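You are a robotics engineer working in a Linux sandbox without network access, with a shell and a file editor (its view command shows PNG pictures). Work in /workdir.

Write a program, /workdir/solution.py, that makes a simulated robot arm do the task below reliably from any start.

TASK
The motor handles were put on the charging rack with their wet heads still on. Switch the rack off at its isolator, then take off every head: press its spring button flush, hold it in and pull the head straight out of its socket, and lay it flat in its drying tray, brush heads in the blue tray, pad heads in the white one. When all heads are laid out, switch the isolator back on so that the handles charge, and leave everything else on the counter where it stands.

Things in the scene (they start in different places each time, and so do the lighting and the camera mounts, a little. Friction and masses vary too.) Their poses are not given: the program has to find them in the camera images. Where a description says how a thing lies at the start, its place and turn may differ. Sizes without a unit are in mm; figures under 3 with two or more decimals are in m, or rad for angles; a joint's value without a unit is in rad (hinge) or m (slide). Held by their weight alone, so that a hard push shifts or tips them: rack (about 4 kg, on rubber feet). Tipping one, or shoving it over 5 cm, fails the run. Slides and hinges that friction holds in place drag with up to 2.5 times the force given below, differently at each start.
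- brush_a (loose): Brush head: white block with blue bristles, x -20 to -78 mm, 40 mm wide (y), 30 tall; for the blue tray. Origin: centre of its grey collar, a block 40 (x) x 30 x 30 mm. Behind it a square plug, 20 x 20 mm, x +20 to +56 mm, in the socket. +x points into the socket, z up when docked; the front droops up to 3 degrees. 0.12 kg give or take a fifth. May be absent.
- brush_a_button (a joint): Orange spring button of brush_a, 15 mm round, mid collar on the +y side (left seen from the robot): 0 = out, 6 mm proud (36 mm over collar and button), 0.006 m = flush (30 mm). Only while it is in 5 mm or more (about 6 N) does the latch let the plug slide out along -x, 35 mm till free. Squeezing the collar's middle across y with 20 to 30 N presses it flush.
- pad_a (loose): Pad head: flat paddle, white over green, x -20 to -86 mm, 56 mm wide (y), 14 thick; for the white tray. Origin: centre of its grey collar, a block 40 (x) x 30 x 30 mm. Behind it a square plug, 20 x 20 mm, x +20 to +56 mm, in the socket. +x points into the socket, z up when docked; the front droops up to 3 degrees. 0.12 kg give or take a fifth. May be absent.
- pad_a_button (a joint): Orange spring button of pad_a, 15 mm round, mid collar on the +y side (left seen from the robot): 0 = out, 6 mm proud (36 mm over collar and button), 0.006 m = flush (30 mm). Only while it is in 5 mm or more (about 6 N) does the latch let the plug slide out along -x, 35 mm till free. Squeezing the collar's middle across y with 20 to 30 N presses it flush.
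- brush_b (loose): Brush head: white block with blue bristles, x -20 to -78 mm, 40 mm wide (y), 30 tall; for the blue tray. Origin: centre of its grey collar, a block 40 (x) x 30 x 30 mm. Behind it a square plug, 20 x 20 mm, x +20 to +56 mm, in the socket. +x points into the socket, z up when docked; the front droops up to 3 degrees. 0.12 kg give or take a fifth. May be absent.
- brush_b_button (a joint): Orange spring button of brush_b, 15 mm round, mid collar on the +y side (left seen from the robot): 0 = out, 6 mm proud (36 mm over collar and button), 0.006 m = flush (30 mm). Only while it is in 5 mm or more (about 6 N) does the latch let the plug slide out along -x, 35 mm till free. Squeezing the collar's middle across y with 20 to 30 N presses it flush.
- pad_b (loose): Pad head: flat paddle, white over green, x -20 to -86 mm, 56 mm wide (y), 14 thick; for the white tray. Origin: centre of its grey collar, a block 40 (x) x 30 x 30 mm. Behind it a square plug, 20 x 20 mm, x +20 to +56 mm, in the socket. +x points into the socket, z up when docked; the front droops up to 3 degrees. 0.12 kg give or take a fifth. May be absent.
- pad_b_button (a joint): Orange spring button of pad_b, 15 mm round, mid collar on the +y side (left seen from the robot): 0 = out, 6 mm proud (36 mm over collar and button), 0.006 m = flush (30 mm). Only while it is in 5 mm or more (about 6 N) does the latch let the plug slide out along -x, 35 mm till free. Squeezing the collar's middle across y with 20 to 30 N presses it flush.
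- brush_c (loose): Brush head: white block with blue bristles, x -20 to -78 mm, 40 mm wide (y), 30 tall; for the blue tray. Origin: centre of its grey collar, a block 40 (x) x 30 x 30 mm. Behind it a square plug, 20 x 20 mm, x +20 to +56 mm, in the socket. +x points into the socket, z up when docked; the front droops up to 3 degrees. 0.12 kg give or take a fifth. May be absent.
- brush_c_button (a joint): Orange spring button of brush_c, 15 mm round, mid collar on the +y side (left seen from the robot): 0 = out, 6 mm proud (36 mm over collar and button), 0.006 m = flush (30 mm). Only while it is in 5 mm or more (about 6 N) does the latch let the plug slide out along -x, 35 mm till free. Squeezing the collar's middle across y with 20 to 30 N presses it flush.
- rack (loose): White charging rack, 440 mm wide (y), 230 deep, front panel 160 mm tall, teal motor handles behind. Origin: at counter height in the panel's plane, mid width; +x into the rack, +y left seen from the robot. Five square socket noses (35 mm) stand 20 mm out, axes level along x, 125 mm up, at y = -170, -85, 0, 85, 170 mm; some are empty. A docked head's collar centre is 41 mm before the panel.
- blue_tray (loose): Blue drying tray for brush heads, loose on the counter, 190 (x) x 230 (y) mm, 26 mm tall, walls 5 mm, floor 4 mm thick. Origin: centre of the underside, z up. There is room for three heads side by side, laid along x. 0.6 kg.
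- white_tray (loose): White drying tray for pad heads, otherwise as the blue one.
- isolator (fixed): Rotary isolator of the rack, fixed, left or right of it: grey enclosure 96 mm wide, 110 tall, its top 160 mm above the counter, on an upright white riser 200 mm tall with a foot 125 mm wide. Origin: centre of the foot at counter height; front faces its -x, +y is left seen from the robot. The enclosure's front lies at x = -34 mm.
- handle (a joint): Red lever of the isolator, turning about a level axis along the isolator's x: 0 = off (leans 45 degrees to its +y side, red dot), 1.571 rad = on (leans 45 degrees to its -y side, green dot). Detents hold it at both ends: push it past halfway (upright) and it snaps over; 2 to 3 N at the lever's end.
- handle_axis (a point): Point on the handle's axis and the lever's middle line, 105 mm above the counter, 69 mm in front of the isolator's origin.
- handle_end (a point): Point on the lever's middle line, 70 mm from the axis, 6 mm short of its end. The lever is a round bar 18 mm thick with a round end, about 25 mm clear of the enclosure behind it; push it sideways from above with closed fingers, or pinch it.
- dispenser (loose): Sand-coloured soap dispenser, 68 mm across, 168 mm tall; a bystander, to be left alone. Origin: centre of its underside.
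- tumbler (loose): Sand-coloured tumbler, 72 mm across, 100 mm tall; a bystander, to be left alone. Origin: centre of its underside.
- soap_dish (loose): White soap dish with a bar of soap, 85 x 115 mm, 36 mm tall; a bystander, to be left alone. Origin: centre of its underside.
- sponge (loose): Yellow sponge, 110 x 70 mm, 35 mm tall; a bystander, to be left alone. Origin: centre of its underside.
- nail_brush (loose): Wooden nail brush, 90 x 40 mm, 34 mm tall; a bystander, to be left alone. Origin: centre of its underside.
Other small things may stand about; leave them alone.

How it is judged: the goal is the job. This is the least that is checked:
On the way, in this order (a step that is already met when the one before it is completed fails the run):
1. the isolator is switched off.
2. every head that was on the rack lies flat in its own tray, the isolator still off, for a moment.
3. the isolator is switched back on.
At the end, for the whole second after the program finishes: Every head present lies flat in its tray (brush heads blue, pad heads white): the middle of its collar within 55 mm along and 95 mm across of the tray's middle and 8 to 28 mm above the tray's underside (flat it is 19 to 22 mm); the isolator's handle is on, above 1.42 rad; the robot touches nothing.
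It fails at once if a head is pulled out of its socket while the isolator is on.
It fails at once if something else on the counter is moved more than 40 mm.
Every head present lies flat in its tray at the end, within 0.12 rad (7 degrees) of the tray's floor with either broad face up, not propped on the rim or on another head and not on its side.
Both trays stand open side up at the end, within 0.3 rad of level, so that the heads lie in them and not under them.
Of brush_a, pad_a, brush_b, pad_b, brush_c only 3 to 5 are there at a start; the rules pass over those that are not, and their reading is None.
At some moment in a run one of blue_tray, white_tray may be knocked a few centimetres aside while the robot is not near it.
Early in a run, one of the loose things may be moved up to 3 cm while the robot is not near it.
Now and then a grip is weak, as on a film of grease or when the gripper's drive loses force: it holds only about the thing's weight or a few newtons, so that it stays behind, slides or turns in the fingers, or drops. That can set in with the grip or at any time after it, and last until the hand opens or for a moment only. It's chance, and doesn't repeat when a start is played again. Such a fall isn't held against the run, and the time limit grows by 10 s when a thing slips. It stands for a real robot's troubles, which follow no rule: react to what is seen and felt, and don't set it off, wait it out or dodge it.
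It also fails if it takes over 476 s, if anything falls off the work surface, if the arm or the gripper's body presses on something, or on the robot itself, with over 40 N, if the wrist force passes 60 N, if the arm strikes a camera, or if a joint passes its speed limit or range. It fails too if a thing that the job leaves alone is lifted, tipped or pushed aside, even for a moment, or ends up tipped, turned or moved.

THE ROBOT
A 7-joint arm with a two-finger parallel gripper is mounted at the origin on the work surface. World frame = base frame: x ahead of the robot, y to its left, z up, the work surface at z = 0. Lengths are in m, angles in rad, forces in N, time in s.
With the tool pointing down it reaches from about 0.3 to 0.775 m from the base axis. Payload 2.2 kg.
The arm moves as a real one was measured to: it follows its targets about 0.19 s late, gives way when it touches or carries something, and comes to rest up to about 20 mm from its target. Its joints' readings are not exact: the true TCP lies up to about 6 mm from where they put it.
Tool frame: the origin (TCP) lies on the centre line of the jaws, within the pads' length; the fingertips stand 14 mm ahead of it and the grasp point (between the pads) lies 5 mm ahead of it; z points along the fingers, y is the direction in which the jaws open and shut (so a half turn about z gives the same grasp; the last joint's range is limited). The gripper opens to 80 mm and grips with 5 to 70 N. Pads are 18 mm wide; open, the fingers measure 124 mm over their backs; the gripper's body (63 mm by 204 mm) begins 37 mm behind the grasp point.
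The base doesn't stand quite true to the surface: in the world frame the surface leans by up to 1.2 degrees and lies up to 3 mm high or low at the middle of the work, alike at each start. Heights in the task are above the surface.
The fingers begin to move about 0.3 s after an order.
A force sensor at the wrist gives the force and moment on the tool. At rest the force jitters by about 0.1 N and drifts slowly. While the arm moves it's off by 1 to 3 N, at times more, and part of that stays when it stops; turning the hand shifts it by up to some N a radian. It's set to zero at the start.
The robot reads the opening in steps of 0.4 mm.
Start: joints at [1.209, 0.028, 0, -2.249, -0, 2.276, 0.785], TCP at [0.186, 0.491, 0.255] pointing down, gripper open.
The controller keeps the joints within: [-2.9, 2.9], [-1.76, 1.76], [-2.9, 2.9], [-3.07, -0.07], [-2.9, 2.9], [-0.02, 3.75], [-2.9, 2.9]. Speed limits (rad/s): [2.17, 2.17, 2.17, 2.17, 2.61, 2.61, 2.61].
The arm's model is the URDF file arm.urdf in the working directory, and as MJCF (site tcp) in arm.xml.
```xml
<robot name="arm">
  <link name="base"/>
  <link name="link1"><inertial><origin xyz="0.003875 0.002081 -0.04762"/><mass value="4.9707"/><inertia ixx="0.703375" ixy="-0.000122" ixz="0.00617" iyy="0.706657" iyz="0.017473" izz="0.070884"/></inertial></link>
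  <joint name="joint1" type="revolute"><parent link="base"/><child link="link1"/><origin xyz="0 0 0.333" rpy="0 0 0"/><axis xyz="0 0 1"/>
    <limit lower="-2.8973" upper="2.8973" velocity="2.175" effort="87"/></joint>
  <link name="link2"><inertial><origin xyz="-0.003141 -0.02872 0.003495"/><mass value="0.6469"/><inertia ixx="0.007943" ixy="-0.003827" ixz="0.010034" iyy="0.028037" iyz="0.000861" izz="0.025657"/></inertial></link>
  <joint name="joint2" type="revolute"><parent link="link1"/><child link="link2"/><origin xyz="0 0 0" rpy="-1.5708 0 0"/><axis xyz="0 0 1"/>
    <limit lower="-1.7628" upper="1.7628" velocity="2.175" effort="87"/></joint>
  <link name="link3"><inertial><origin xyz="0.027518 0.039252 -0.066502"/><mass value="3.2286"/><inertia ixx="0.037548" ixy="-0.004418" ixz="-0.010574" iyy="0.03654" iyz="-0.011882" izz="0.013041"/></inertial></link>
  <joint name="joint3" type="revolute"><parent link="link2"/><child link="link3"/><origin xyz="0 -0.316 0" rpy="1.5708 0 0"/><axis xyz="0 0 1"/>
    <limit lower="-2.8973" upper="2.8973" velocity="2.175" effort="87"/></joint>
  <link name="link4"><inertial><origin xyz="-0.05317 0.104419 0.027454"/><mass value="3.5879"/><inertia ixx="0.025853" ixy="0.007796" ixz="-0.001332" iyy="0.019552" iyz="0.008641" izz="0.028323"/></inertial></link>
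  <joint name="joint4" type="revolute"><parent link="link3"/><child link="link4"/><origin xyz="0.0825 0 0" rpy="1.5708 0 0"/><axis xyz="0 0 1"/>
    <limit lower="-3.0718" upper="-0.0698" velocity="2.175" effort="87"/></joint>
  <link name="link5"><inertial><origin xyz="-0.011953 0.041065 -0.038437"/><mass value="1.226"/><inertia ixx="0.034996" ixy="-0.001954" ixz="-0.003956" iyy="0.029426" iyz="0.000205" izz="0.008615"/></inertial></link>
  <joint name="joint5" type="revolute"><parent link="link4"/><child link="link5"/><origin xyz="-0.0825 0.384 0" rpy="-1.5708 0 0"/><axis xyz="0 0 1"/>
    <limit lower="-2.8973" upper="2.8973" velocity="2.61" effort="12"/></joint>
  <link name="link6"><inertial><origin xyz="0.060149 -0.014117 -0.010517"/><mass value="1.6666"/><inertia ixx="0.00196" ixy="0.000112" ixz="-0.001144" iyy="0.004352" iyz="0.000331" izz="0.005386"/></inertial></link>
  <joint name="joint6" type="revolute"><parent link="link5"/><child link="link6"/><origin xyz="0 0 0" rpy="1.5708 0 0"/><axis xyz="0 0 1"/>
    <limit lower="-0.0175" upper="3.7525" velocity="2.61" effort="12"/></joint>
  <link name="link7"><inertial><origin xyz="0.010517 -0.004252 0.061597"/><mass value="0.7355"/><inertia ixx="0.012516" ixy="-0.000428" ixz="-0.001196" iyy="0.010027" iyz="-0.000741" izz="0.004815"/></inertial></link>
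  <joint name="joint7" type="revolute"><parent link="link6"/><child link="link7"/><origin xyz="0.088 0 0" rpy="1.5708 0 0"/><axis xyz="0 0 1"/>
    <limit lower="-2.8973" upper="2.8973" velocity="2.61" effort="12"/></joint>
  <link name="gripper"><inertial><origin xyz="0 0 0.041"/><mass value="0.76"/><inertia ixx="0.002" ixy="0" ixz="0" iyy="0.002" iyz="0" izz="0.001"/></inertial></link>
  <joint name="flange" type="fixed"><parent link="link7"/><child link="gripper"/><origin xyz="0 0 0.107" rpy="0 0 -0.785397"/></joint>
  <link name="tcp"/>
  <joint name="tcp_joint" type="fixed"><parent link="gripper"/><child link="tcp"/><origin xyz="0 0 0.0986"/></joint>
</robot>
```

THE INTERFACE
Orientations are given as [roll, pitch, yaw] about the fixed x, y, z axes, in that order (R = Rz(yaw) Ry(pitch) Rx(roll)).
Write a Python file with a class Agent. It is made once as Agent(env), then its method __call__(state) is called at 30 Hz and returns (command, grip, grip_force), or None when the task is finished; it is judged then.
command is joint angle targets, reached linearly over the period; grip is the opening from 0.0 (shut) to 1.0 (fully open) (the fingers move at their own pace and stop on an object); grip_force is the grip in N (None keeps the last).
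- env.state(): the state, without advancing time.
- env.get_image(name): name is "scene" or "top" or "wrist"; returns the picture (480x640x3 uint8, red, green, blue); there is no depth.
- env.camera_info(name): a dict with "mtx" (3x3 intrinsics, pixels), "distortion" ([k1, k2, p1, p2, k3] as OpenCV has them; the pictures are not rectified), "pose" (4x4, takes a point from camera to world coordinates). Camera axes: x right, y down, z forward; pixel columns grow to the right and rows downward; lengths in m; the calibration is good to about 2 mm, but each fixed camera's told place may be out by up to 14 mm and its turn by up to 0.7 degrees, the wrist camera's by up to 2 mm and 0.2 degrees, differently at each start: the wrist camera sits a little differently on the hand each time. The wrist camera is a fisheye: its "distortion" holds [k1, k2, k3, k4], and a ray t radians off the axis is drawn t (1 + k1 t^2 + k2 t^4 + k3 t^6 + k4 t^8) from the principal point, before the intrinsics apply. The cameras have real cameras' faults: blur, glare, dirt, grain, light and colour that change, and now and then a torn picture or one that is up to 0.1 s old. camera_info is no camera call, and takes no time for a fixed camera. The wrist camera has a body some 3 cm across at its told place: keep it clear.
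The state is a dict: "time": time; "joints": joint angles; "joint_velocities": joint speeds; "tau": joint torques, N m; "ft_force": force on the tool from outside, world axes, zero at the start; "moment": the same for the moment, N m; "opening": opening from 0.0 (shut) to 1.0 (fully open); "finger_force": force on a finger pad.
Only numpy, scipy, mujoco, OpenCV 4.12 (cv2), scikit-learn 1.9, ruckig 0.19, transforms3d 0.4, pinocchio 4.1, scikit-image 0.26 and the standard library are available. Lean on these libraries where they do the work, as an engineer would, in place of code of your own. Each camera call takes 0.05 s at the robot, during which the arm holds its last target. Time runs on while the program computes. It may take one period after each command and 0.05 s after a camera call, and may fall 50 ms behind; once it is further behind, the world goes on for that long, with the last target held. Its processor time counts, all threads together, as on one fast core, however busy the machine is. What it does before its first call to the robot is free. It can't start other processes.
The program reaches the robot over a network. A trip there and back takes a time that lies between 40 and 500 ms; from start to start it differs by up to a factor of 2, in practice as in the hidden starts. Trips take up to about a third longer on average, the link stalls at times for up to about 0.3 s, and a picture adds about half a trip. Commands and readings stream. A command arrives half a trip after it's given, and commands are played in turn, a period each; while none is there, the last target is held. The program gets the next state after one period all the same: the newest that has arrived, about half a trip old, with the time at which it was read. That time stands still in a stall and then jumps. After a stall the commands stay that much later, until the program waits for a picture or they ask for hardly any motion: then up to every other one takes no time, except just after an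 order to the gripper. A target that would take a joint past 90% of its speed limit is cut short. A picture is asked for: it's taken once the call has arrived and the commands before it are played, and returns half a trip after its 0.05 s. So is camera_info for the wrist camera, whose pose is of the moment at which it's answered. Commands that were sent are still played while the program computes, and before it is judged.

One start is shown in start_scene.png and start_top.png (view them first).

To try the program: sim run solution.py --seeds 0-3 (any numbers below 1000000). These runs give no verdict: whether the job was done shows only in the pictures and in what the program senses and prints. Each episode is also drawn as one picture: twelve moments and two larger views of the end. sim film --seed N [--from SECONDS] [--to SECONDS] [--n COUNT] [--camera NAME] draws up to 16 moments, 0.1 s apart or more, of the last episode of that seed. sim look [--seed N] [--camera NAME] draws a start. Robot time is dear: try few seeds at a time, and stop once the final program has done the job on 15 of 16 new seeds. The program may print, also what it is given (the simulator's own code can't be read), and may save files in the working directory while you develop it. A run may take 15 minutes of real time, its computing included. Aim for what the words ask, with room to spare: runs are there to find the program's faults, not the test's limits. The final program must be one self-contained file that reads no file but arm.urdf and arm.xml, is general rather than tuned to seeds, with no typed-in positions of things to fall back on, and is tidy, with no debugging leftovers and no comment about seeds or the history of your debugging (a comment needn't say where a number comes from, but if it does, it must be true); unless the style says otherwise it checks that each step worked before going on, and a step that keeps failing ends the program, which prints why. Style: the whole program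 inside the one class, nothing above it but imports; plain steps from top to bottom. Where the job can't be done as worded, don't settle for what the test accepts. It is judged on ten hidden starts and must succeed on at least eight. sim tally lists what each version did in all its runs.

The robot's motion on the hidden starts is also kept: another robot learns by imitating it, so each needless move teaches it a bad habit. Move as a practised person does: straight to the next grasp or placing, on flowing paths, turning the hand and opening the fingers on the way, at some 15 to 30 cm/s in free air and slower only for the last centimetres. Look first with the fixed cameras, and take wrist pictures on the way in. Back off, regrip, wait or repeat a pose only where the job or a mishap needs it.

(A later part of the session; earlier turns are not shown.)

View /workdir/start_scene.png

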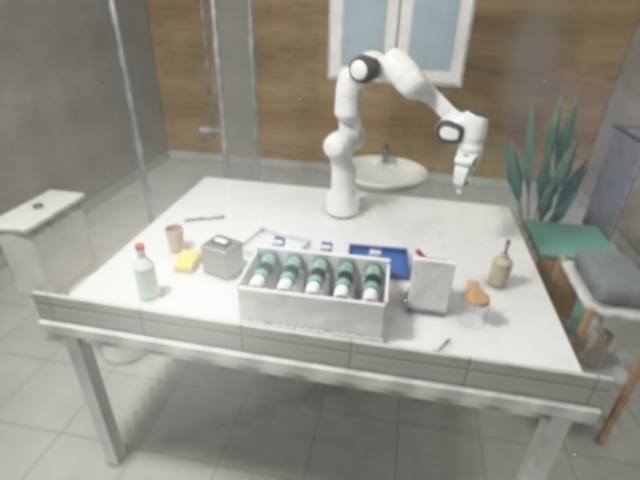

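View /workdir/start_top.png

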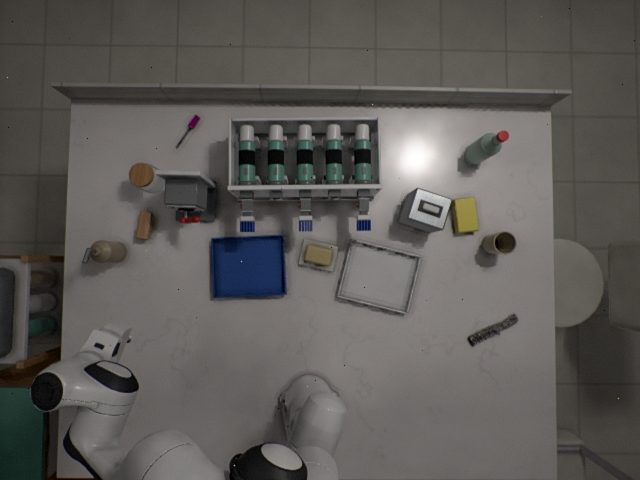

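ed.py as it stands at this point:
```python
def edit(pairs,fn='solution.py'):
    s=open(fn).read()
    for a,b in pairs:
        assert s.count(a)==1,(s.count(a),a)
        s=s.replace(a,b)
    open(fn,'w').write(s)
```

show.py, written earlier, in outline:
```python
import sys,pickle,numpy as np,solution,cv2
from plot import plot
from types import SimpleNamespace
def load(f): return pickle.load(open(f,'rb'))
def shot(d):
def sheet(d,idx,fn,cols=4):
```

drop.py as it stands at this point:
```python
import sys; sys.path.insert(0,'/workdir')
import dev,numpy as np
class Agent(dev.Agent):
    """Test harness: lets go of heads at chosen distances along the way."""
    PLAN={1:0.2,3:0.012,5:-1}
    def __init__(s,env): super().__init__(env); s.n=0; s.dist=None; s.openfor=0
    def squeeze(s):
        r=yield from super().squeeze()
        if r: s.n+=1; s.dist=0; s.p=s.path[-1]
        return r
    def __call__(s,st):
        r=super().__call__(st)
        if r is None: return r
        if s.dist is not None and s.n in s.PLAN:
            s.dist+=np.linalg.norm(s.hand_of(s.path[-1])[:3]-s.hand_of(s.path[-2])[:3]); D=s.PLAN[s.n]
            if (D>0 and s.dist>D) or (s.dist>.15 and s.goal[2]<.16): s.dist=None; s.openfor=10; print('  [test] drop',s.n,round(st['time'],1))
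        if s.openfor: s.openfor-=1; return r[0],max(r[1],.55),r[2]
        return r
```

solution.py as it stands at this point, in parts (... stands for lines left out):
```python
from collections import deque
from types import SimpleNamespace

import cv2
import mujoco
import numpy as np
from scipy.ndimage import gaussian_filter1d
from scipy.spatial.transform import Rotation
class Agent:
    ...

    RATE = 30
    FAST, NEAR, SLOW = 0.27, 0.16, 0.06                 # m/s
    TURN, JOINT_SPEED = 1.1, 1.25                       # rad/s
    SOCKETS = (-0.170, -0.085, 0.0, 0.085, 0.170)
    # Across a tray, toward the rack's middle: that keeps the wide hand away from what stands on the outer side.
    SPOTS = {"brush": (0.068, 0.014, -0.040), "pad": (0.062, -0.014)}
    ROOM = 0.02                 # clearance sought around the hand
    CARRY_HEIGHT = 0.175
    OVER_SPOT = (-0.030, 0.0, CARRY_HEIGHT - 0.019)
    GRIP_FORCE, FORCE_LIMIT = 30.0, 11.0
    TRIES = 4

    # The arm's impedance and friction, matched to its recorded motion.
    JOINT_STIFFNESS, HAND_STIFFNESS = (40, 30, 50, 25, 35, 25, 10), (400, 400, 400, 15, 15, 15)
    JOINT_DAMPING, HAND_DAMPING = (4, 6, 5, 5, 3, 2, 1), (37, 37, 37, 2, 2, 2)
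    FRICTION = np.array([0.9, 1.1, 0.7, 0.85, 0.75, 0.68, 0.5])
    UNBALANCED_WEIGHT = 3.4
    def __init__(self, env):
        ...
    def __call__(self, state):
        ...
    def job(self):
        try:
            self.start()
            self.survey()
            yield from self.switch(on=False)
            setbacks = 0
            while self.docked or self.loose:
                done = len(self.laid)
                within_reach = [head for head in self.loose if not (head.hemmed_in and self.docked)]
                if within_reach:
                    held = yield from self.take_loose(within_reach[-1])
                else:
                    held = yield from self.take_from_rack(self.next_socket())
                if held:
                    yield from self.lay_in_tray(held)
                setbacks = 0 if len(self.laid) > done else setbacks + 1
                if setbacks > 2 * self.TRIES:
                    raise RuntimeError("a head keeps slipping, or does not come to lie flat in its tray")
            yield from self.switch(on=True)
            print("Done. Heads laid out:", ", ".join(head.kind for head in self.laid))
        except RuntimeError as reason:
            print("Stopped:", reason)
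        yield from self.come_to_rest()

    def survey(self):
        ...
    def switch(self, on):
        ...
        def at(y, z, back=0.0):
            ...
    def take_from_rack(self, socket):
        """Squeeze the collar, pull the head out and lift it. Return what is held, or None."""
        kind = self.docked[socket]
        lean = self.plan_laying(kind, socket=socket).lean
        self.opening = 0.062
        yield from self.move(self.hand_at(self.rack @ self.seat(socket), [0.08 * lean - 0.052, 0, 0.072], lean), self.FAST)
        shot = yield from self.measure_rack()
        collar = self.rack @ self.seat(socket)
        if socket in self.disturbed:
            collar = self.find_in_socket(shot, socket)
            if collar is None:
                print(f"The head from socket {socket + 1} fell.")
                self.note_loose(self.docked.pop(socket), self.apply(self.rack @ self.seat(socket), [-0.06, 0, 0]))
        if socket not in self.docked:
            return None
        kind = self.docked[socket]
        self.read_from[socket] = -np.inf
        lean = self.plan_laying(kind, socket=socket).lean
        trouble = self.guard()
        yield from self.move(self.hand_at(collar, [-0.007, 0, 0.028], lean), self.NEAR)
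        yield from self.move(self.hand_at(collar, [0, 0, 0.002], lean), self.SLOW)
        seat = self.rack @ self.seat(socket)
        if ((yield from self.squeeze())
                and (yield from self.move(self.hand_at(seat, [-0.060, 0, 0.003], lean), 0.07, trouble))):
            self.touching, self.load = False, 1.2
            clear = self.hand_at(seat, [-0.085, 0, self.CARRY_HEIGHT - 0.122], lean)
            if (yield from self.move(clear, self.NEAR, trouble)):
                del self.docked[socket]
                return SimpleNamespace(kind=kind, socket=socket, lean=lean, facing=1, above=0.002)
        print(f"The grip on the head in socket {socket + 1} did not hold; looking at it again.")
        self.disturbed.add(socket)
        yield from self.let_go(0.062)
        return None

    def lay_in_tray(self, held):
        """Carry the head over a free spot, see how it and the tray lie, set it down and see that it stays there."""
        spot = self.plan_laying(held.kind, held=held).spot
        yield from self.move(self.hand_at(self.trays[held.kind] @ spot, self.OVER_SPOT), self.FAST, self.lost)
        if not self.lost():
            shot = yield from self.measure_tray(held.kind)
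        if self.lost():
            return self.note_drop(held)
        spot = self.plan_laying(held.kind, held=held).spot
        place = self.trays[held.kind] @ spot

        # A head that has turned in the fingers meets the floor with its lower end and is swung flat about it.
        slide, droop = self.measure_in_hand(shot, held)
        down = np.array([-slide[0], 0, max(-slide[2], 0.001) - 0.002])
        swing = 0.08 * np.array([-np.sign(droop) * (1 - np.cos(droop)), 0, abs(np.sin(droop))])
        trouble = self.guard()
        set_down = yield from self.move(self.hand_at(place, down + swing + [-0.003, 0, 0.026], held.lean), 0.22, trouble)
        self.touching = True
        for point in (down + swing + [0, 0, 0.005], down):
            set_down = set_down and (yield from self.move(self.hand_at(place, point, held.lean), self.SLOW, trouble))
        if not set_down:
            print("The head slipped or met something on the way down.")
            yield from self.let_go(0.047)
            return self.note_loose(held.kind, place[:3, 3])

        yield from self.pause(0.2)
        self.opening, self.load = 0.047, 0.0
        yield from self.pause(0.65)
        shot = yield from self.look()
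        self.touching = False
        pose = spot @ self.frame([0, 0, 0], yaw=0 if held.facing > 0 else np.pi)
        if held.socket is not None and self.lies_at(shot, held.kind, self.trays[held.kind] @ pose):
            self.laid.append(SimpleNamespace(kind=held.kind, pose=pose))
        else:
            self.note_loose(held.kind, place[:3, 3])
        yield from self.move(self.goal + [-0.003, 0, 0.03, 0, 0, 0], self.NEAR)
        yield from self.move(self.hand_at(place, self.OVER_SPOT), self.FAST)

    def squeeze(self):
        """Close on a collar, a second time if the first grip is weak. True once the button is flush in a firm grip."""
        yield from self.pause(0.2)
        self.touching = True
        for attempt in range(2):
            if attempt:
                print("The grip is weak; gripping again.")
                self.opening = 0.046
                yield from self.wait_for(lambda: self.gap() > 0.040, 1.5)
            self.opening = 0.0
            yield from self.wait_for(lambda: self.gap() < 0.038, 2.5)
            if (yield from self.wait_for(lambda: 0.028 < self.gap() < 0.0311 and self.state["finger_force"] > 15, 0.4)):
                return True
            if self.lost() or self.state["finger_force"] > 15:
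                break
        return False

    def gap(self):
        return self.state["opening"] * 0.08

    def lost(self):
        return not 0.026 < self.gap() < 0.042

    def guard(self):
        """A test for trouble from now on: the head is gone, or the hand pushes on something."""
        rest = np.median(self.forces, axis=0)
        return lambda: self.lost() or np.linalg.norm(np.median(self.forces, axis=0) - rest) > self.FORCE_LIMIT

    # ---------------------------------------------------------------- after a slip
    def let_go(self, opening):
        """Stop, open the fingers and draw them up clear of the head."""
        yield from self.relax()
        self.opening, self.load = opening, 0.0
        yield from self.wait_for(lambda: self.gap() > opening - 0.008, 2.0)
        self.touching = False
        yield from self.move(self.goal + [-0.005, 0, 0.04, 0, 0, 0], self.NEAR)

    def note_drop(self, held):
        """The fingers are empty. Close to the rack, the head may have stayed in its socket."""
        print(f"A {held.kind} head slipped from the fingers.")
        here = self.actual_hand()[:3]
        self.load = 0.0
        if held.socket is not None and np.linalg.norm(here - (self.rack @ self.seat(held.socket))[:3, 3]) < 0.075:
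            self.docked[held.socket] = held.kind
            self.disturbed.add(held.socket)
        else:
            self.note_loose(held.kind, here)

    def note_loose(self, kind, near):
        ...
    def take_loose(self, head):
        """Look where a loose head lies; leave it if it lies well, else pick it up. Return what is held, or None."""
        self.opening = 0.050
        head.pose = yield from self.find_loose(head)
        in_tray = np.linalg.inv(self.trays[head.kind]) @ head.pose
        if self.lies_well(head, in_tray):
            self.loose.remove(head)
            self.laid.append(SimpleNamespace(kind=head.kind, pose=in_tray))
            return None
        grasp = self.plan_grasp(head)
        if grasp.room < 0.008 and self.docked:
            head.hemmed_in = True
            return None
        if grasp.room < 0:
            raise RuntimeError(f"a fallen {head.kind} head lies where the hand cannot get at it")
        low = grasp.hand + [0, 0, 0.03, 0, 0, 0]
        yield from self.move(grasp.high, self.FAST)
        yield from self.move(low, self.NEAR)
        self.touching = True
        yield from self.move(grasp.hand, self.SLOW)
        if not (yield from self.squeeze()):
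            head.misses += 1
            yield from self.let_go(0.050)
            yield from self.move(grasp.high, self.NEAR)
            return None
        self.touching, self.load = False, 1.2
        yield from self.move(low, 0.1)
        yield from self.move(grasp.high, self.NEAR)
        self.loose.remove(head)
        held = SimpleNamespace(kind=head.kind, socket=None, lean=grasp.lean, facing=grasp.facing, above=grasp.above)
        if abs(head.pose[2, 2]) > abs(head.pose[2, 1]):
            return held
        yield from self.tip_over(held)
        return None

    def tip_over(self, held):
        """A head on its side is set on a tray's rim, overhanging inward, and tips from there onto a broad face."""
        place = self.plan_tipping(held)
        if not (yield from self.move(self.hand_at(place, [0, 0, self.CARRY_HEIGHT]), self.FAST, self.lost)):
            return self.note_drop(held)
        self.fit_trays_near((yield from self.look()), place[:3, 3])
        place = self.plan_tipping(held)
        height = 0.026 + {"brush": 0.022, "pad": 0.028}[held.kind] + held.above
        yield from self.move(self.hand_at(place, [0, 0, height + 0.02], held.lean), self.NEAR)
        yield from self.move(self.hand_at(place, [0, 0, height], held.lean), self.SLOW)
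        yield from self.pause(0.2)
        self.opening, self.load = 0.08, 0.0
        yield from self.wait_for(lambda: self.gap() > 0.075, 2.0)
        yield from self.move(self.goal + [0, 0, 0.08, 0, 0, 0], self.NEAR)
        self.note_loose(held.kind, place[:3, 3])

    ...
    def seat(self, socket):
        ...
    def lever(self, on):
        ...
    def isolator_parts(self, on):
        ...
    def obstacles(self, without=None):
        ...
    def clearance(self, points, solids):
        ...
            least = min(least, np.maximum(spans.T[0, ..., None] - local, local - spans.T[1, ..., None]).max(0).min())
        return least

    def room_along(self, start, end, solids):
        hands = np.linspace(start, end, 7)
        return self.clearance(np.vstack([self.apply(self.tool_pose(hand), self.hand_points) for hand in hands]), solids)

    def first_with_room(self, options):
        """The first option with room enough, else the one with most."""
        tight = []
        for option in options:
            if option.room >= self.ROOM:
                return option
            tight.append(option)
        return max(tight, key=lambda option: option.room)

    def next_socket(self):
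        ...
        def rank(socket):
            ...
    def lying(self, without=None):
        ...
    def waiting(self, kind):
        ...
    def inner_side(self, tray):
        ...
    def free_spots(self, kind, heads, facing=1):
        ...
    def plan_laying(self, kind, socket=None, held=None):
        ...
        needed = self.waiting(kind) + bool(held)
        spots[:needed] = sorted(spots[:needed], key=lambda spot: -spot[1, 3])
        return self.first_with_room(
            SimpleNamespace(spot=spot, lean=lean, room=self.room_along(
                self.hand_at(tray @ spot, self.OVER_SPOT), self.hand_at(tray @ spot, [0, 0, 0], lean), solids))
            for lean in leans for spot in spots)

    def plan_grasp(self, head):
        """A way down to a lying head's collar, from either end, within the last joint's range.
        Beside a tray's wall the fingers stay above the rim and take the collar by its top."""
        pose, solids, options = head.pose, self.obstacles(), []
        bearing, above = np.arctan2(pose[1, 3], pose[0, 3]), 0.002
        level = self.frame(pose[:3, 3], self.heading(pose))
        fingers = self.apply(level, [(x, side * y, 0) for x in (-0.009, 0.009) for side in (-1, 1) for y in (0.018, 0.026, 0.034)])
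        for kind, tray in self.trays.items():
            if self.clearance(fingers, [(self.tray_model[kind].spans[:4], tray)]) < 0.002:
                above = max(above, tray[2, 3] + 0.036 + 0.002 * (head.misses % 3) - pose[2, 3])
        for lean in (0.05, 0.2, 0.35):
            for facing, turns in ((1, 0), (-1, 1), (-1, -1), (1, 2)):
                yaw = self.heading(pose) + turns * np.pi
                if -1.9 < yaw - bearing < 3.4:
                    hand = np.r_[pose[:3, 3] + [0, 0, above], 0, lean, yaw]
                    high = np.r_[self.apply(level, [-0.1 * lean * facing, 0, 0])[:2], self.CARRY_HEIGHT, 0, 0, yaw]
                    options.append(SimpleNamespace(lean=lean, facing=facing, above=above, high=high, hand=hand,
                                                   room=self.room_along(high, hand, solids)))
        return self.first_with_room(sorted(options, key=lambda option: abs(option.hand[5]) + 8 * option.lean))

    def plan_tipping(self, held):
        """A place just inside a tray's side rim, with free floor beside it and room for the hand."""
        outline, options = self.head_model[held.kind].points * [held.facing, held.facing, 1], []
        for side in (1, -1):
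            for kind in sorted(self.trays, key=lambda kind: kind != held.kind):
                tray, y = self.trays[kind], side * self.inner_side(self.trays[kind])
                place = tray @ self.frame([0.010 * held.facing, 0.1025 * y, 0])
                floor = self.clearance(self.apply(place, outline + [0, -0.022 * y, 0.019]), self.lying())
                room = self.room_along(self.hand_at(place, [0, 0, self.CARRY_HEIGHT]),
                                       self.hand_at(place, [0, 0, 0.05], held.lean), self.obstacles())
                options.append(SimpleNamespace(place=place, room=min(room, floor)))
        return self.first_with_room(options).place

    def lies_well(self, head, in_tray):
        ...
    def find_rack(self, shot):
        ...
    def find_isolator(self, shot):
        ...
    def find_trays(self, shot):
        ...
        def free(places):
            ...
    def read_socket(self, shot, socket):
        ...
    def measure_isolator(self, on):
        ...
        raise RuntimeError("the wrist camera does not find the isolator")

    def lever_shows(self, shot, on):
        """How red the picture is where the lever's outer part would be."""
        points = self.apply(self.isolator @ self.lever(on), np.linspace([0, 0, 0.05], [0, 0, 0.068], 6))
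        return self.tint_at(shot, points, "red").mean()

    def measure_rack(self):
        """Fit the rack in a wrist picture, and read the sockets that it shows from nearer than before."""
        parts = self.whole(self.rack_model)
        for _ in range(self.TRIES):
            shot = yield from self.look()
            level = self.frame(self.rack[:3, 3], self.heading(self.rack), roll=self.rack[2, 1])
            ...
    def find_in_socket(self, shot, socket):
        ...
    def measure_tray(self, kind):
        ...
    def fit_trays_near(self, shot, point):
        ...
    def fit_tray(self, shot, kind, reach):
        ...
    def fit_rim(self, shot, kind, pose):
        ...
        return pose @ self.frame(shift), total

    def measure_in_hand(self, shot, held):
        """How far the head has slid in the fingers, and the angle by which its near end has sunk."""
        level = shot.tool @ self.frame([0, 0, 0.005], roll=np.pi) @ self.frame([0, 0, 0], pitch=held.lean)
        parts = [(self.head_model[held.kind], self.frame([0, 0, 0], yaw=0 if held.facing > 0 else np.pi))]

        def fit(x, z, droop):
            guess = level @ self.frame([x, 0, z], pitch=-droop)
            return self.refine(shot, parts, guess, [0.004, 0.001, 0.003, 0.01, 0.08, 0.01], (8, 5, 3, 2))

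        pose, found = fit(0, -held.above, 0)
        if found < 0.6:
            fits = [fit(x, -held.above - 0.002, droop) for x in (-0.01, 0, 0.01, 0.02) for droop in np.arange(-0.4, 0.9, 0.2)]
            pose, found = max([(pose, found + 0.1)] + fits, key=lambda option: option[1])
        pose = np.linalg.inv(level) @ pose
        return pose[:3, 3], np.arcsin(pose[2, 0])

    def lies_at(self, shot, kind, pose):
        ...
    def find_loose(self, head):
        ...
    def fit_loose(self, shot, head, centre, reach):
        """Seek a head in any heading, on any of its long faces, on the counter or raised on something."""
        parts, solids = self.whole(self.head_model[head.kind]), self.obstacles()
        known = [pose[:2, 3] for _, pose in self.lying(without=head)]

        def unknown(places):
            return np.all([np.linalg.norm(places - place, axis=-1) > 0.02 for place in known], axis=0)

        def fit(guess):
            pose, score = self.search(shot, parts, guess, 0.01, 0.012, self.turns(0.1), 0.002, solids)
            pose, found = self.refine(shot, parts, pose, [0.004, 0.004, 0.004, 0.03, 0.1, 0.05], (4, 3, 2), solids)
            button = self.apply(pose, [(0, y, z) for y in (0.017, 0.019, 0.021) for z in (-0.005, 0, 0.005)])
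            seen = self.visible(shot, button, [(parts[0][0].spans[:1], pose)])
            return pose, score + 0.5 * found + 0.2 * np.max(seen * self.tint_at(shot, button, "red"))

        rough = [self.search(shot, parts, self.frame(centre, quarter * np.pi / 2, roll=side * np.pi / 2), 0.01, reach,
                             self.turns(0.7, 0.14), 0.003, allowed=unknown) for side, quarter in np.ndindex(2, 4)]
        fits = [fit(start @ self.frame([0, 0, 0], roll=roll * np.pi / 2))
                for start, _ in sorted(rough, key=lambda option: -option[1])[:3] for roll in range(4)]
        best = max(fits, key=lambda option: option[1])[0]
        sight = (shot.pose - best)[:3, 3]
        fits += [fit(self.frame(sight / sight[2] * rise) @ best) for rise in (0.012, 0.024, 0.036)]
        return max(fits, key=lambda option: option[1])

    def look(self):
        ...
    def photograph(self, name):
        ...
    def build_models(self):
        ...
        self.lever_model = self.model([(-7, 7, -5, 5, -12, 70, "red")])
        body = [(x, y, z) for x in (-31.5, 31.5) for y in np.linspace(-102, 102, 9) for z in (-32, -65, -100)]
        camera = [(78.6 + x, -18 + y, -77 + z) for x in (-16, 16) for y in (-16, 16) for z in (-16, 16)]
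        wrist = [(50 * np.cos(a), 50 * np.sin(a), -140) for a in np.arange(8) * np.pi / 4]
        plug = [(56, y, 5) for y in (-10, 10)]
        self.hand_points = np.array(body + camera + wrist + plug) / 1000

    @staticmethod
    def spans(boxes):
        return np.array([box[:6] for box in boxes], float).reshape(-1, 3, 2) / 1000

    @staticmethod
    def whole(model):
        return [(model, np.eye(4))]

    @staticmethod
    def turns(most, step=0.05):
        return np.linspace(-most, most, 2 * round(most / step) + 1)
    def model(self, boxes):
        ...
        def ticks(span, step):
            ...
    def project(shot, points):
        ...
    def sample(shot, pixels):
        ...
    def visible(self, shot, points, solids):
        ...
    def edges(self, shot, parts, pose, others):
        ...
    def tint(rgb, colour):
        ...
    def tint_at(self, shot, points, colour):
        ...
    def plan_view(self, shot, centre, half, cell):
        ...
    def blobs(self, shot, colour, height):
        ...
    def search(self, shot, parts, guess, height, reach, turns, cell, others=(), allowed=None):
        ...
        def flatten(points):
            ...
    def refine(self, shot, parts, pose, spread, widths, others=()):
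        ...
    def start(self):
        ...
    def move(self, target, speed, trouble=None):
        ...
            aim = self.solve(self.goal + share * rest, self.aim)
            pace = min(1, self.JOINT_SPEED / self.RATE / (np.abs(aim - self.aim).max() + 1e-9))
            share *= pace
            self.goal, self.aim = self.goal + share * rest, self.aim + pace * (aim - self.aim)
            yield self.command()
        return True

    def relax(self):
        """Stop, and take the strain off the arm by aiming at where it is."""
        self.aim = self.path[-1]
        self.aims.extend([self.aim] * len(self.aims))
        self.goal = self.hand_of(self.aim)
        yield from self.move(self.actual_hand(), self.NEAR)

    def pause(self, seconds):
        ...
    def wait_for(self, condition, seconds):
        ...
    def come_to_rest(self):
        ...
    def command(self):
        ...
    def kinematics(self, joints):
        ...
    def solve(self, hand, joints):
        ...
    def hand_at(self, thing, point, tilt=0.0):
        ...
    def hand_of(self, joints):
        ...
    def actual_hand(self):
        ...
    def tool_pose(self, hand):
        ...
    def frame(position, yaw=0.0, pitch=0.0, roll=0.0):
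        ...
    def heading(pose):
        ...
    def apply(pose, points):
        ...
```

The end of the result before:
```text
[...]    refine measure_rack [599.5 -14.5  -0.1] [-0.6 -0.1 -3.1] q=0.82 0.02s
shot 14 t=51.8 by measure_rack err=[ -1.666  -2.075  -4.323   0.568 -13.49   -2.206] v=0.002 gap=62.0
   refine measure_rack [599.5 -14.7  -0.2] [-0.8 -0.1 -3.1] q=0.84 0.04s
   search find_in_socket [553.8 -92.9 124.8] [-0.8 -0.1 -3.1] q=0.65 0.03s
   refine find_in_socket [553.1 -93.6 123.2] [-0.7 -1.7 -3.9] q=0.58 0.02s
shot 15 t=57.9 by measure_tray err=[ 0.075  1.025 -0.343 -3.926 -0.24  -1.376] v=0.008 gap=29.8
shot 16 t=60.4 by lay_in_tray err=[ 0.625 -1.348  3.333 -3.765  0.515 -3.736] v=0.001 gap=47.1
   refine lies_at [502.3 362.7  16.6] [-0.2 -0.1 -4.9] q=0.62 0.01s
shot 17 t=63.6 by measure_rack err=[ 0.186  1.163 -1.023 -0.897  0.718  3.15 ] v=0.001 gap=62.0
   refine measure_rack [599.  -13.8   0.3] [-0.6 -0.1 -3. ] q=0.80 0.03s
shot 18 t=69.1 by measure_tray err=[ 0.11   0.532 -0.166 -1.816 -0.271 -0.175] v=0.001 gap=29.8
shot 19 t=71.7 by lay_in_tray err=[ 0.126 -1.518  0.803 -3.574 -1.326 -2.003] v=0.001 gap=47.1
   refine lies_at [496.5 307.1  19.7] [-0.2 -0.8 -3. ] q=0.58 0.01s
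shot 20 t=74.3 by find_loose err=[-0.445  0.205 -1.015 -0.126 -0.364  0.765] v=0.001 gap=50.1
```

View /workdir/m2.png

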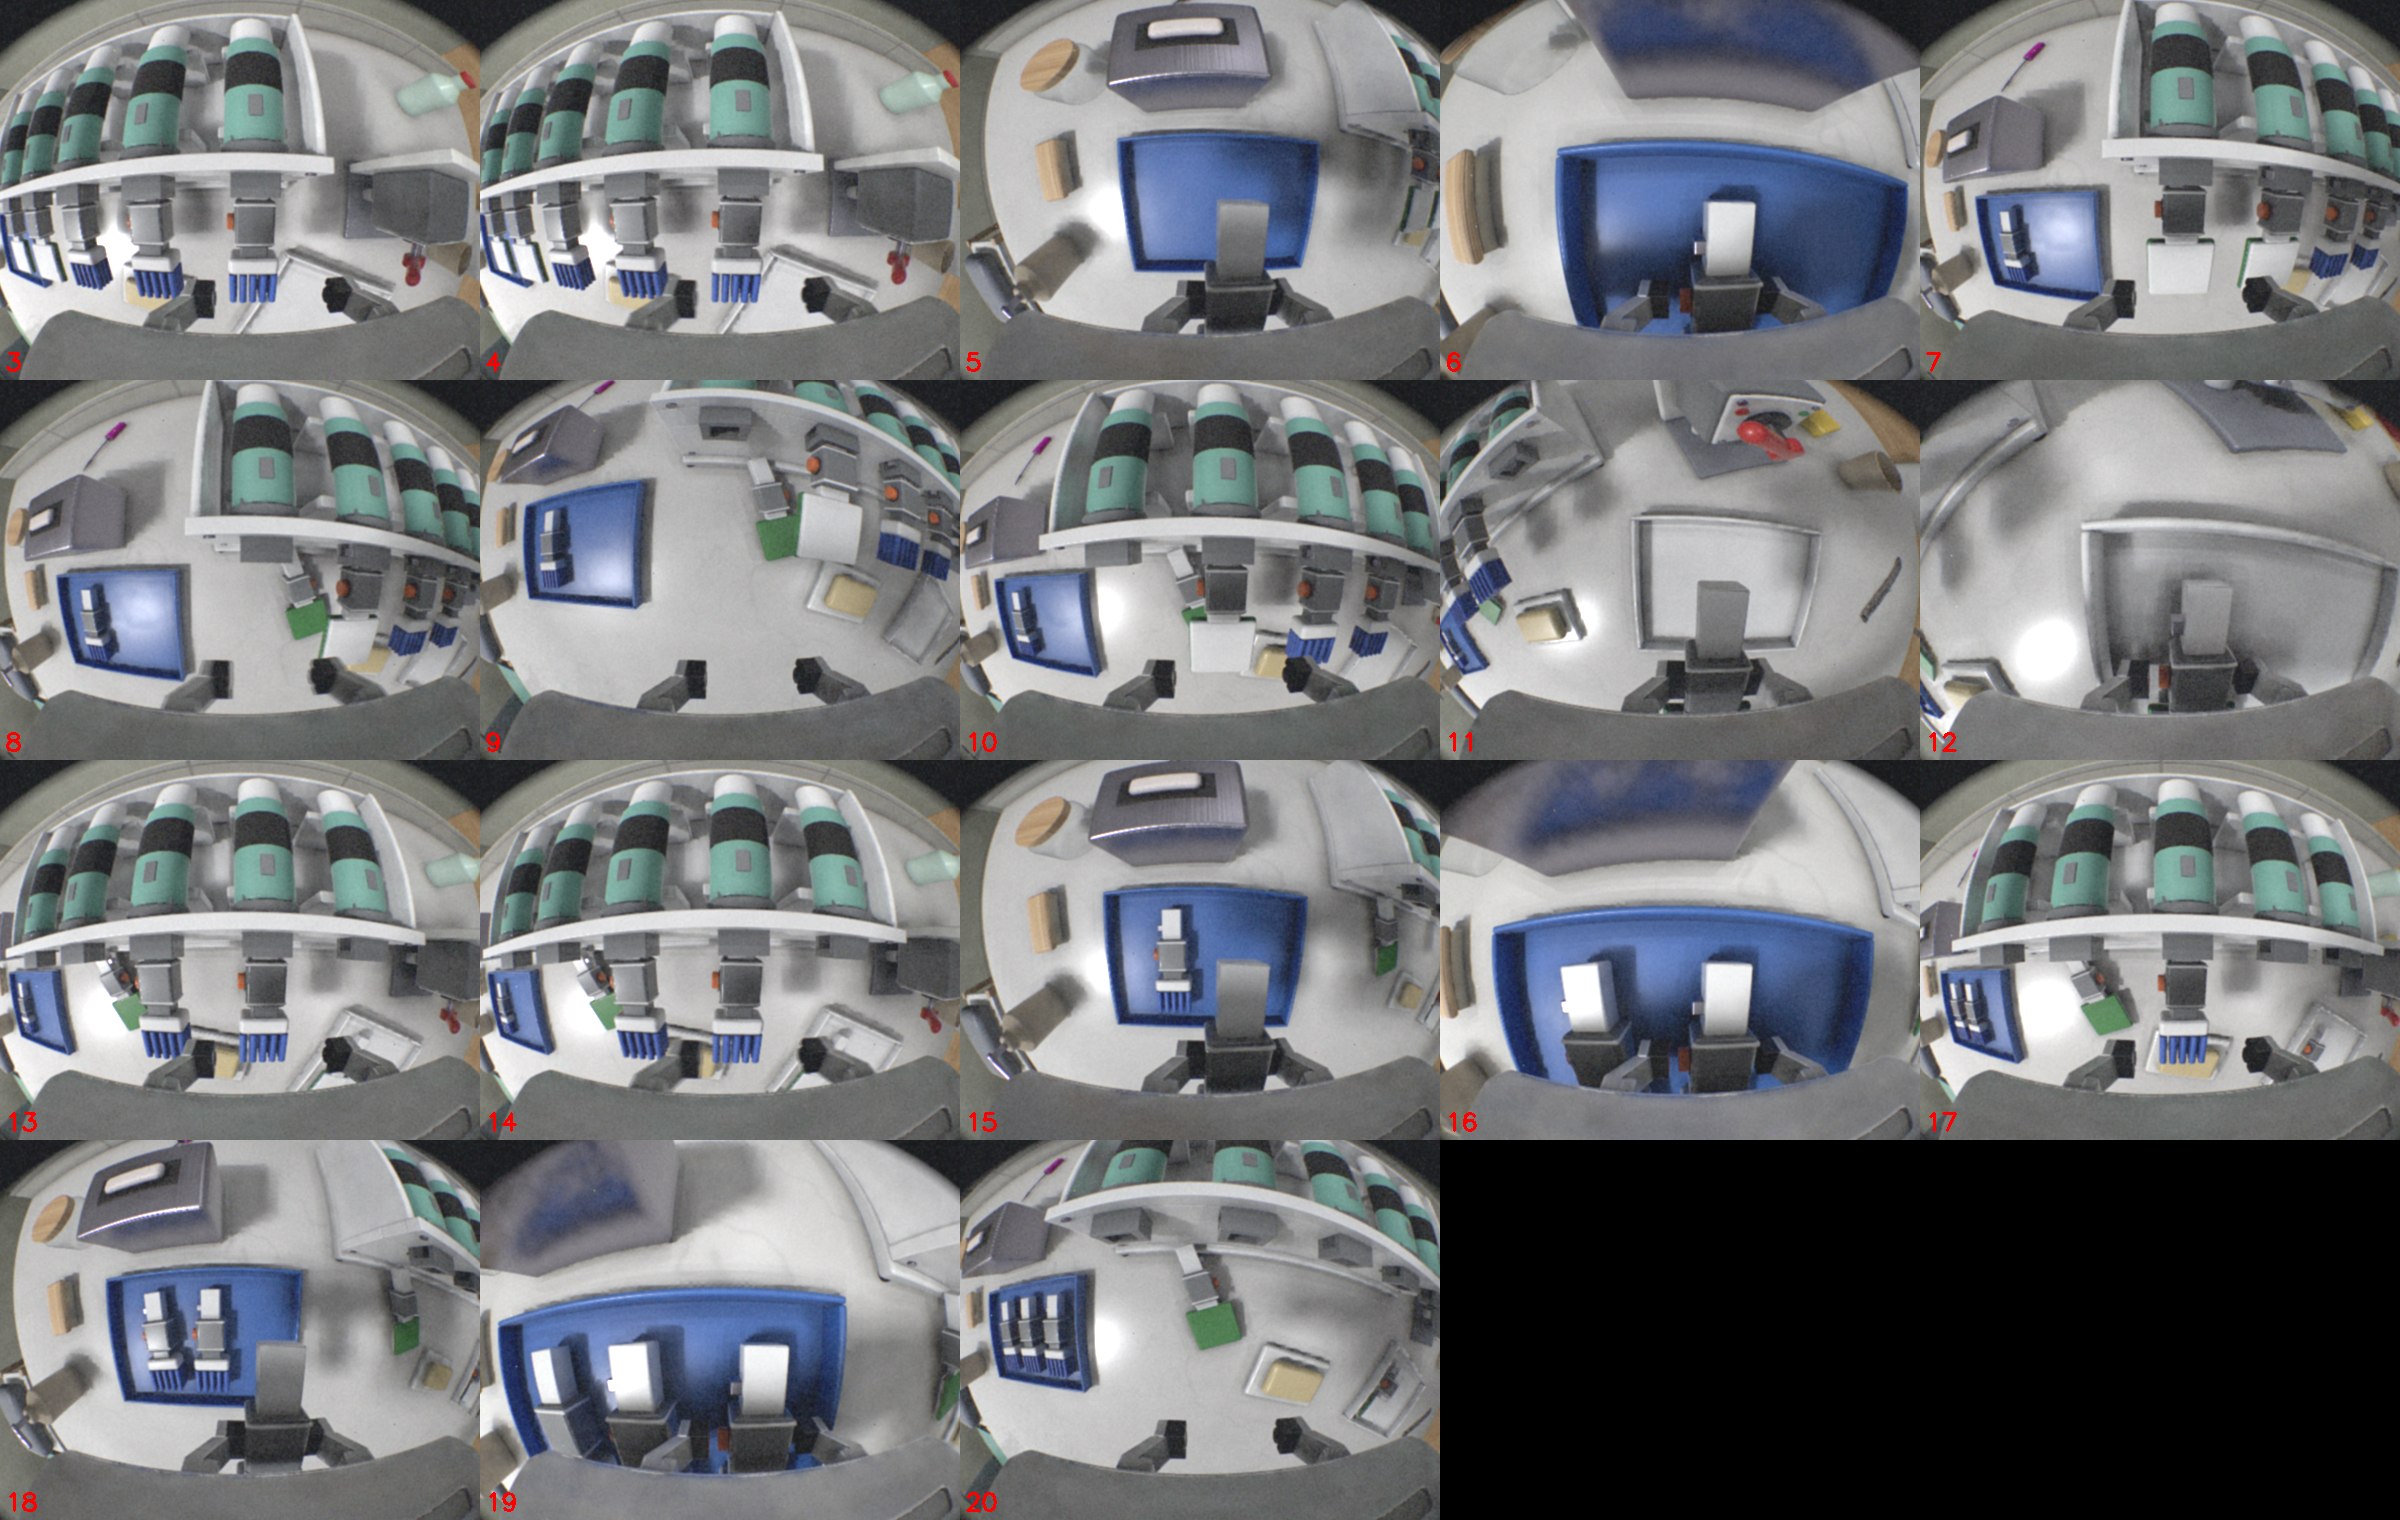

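```bash
cd /workdir; python - <<'E'
from ed import edit
s=open('solution.py').read()
def part(a,b): return s[s.index(a):s.index(b)]
edit([
(part('        trouble = self.guard()\n        yield from self.move(self.hand_at(collar, [-0.007','    def lay_in_tray('),'''        grasp, trouble = self.hand_at(collar, [0, 0, 0.002], lean), self.guard()
        yield from self.move(self.hand_at(collar, [-0.007, 0, 0.028], lean), self.NEAR)

        def out(distance, rise=0.003):
            return self.hand_at(self.rack @ self.seat(socket), [-distance, 0, rise], lean)

        # While the plug is still well inside, a grip that weakens is renewed on the spot.
        pulled = False
        for _ in range(3):
            yield from self.move(grasp, self.SLOW)
            if not (yield from self.squeeze(self.COLLAR)):
                break
            pulled = yield from self.move(out(0.040), 0.07, lambda: trouble() or self.weak())
            if pulled or trouble():
                break
            self.halt()
        if pulled and (yield from self.move(out(0.060), 0.07, trouble)):
            self.touching, self.load = False, self.HEAD_WEIGHT
            if (yield from self.move(out(0.085, self.CARRY_HEIGHT - 0.122), self.NEAR, trouble)):
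                del self.docked[socket]
                return SimpleNamespace(kind=kind, socket=socket, lean=lean, facing=1, offset=np.array([0, 0, -0.002]))
        print(f"The grip on the head in socket {socket + 1} did not hold; looking at it again.")
        self.disturbed.add(socket)
        yield from self.let_go(0.062)
        return None

'''),
('''    GRIP_FORCE, FORCE_LIMIT = 30.0, 11.0
''','''    COLLAR = 0.030              # across the collar with the button flush
    GRIP_FORCE, FORCE_LIMIT, HEAD_WEIGHT = 30.0, 9.0, 1.2
'''),
('''        yield from self.move(self.hand_at(self.trays[held.kind] @ spot, self.OVER_SPOT), self.FAST, self.lost)
''','''        over = self.OVER_SPOT - held.offset * [1, 0, 0]
        yield from self.move(self.hand_at(self.trays[held.kind] @ spot, over), self.FAST, self.lost)
'''),
('''        trouble = self.guard()
        set_down''','''        trouble, release = self.guard(), self.width + (0.017 if self.width == self.COLLAR else 0.010)
        set_down'''),
('self.let_go(0.047)','self.let_go(release)'),('self.opening, self.load = 0.047, 0.0','self.opening, self.load = release, 0.0'),
('yield from self.move(self.hand_at(place, self.OVER_SPOT), self.FAST)','yield from self.move(self.hand_at(place, over), self.FAST)'),
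(part('    def squeeze(','    def guard('),'''    def squeeze(self, width):
        """Close on a part so wide, a second time if the grip is weak. True once it is firm, and a button flush."""
        yield from self.pause(0.2)
        self.width, self.touching = width, True
        leeway = 0.0011 if width == self.COLLAR else 0.004
        for _ in range(2):
            if self.opening == 0:
                print("The grip is weak; gripping again.")
                self.opening = width + 0.016
                yield from self.wait_for(lambda: self.gap() > width + 0.008, 2.0)
            self.opening = 0.0
            yield from self.wait_for(lambda: self.gap() < width + 0.007, 2.5)
            if (yield from self.wait_for(lambda: abs(self.gap() - width) < leeway and not self.weak(), 0.4)):
                return True
            if self.lost() or not self.weak():
                break
        return False

    def gap(self):
        return self.state["opening"] * 0.08

    def weak(self):
        return self.state["finger_force"] < 0.5 * self.GRIP_FORCE

    def lost(self):
        return not -0.005 < self.gap() - self.width < 0.012

'''),
('''        yield from self.relax()
''','''        self.halt()
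        yield from self.move(self.actual_hand(), self.NEAR)
'''),
('''    def relax(self):
        """Stop, and take the strain off the arm by aiming at where it is."""
''','''    def halt(self):
        """Drop the part of the path that is still being smoothed."""
'''),
('''        self.goal = self.hand_of(self.aim)
        yield from self.move(self.actual_hand(), self.NEAR)
''','''        self.goal = self.hand_of(self.aim)
'''),
('[:3, 3]) < 0.075:','[:3, 3]) < 0.11:'),
('''            self.loose.remove(head)
            self.laid''','''            self.loose = [other for other in self.loose if other is not head]
            self.laid'''),
('''        self.loose.remove(head)
        held = SimpleNamespace(kind=head.kind, socket=None, lean=grasp.lean, facing=grasp.facing, above=grasp.above)
''','''        self.loose = [other for other in self.loose if other is not head]
        held = SimpleNamespace(kind=head.kind, socket=None, lean=grasp.lean, facing=grasp.facing, offset=grasp.offset)
'''),
('''        low = grasp.hand + [0, 0, 0.03, 0, 0, 0]
''','''        low = grasp.hand + [0, 0, 0.03, 0, 0, 0]
        self.opening = grasp.width + 0.020
'''),
('''        if not (yield from self.squeeze()):
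            head.misses += 1
            yield from self.let_go(0.050)''','''        if not (yield from self.squeeze(grasp.width)):
            head.misses += 1
            yield from self.let_go(grasp.width + 0.020)'''),
('''        self.touching, self.load = False, 1.2
''','''        self.touching, self.load = False, self.HEAD_WEIGHT
'''),
('''        height = 0.026 + {"brush": 0.022, "pad": 0.028}[held.kind] + held.above
        yield from self.move(self.hand_at(place, [0, 0, height + 0.02], held.lean), self.NEAR)
        yield from self.move(self.hand_at(place, [0, 0, height], held.lean), self.SLOW)
''','''        on_rim = [0, 0, 0.026 + {"brush": 0.022, "pad": 0.028}[held.kind]] - held.offset
        yield from self.move(self.hand_at(place, on_rim + [0, 0, 0.02], held.lean), self.NEAR)
        yield from self.move(self.hand_at(place, on_rim, held.lean), self.SLOW)
'''),
(part('    def plan_grasp(','    def plan_tipping('),'''    def plan_grasp(self, head):
        """A way down to a lying head, from either end, within the last joint's range: to its collar if there is room,
        else to its front. Beside a tray's wall the fingers stay above the rim and take the collar by its top."""
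        pose, solids, options = head.pose, self.obstacles(), []
        level, bearing = self.frame(pose[:3, 3], self.heading(pose)), np.arctan2(pose[1, 3], pose[0, 3])
        flat = abs(pose[2, 2]) > abs(pose[2, 1])
        front = {"brush": 0.040 if flat else 0.030, "pad": 0.056 if flat else 0.014}[head.kind]
        for along, width in ((0.0, self.COLLAR), (-0.055, front)):
            point, above = self.apply(pose, [along, 0, 0]), 0.0 if along else 0.002
            fingers = [(along + x, side * (width / 2 + y), 0) for x in (-0.009, 0.009) for side in (-1, 1) for y in (0.003, 0.011, 0.019)]
            for kind, tray in self.trays.items():
                if self.clearance(self.apply(level, fingers), [(self.tray_model[kind].spans[:4], tray)]) < 0.002:
                    above = max(above, tray[2, 3] + 0.036 + 0.002 * (head.misses % 3) - point[2])
            for lean, turns, skew in product((0.05, 0.2, 0.35), (0, 1, -1, 2), (0, 0.4, -0.4)):
                facing, yaw = -1 if turns % 2 else 1, self.heading(pose) + turns * np.pi + skew
                if -1.9 < yaw - bearing < 3.4 and not (along and above):
                    hand = np.r_[point + [0, 0, above], 0, lean, yaw]
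                    high = np.r_[point[:2] - 0.1 * lean * np.array([np.cos(yaw), np.sin(yaw)]), self.CARRY_HEIGHT, 0, 0, yaw]
                    options.append(SimpleNamespace(
                        lean=lean, facing=facing, width=width, offset=np.array([-along * facing, 0, -above]), high=high,
                        hand=hand, room=self.room_along(high, hand, solids), effort=abs(yaw) + 8 * lean - 40 * along + 20 * abs(skew)))
        return self.first_with_room(sorted(options, key=lambda option: option.effort), enough=0.012)

'''),
('''    def first_with_room(self, options):''','''    @staticmethod
    def first_with_room(options, enough=0.02):'''),
('option.room >= self.ROOM','option.room >= enough'),
('''    ROOM = 0.02                 # clearance sought around the hand
''',''),
('OVER_SPOT = (-0.030, 0.0, CARRY_HEIGHT - 0.019)','OVER_SPOT = np.array([-0.030, 0.0, CARRY_HEIGHT - 0.019])'),
('''        def fit(x, z, droop):
            guess = level @ self.frame([x, 0, z], pitch=-droop)''','''        def fit(x, z, droop):
            guess = level @ self.frame([x, 0, z], pitch=-droop) @ self.frame(held.offset)'''),
('fit(0, -held.above, 0)','fit(0, 0, 0)'),('fit(x, -held.above - 0.002, droop)','fit(x, -0.002, droop)'),
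('from types import','from itertools import product\nfrom types import'),
('for side, quarter in np.ndindex(2, 4)','for side, quarter in product(range(2), range(4))'),
])
edit([("def squeeze(s):","def squeeze(s,w):"),("super().squeeze()","super().squeeze(w)"),("max(r[1],.55)","max(r[1],(s.width+.014)/.08)"),("PLAN={1:0.2,3:0.012,5:-1}","PLAN={2:0.03,4:.25}")],'drop.py')
E
sed -n '/def measure_in_hand/,/def find_loose/p' solution.py
cat > t18.py <<'E'
from show import *
import glob
R=[]
for f in sorted(glob.glob('data/r_*'))[1:]:
    d=load(f); names=[e.split()[4] for e in d['ev'] if e.startswith('shot')]
    for i,n in enumerate(names):
        if n=='lay_in_tray' and names[i-2]=='measure_rack':
            s=shot(d['shots'][i]); h=A.hand_of(s.state['joints'])
            if h[2]>.04: continue
            P=A.frame(h[:3]-[0,0,.001],h[5]); r=[]
            for hw in (15,14.5):
              m=A.model([(-20,20,-hw,hw,-hw,hw,None),(-7,7,15,21,-7,7,None),(20,56,-hw+5,hw-5,-hw+5,hw-5,None)])
              for wd in ((14,9,5,3,2),(8,5,3,2)):
                F,q=A.refine(s,A.whole(m),P,[0.005, 0.005, 0.003, 0.02, 0.03, 0.05],wd); r+=[q,np.linalg.norm((F-P)[:3,3])*1e3]
            R.append(r)
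R=np.array(R);print(len(R));print(np.percentile(R,[0,10,50,90,100],axis=0))
E
python t18.py
```

```text
    def measure_in_hand(self, shot, held):
        """How far the head has slid in the fingers, and the angle by which its near end has sunk."""
        level = shot.tool @ self.frame([0, 0, 0.005], roll=np.pi) @ self.frame([0, 0, 0], pitch=held.lean)
        parts = [(self.head_model[held.kind], self.frame([0, 0, 0], yaw=0 if held.facing > 0 else np.pi))]

        def fit(x, z, droop):
            guess = level @ self.frame([x, 0, z], pitch=-droop) @ self.frame(held.offset)
            return self.refine(shot, parts, guess, [0.004, 0.001, 0.003, 0.01, 0.08, 0.01], (8, 5, 3, 2))

        pose, found = fit(0, 0, 0)
        if found < 0.6:
            fits = [fit(x, -0.002, droop) for x in (-0.01, 0, 0.01, 0.02) for droop in np.arange(-0.4, 0.9, 0.2)]
            pose, found = max([(pose, found + 0.1)] + fits, key=lambda option: option[1])
        pose = np.linalg.inv(level) @ pose
        return pose[:3, 3], np.arcsin(pose[2, 0])

    def lies_at(self, shot, kind, pose):
        fitted, found = self.refine(shot, self.whole(self.head_model[kind]), pose,
                                    [0.005, 0.005, 0.005, 0.02, 0.03, 0.05], (14, 9, 5, 3, 2))
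        return found > 0.35 and np.linalg.norm((fitted - pose)[:3, 3]) < 0.012

    def find_loose(self, head):
28
[[0.5   1.217 0.32  0.871 0.292 1.306 0.34  0.725]
 [0.616 1.914 0.441 1.444 0.606 1.983 0.465 1.281]
 [0.756 2.749 0.637 2.205 0.717 2.887 0.686 2.386]
 [0.794 5.028 0.775 3.388 0.77  4.493 0.75  3.011]
 [0.814 5.764 0.814 3.946 0.806 5.974 0.786 4.623]]
```

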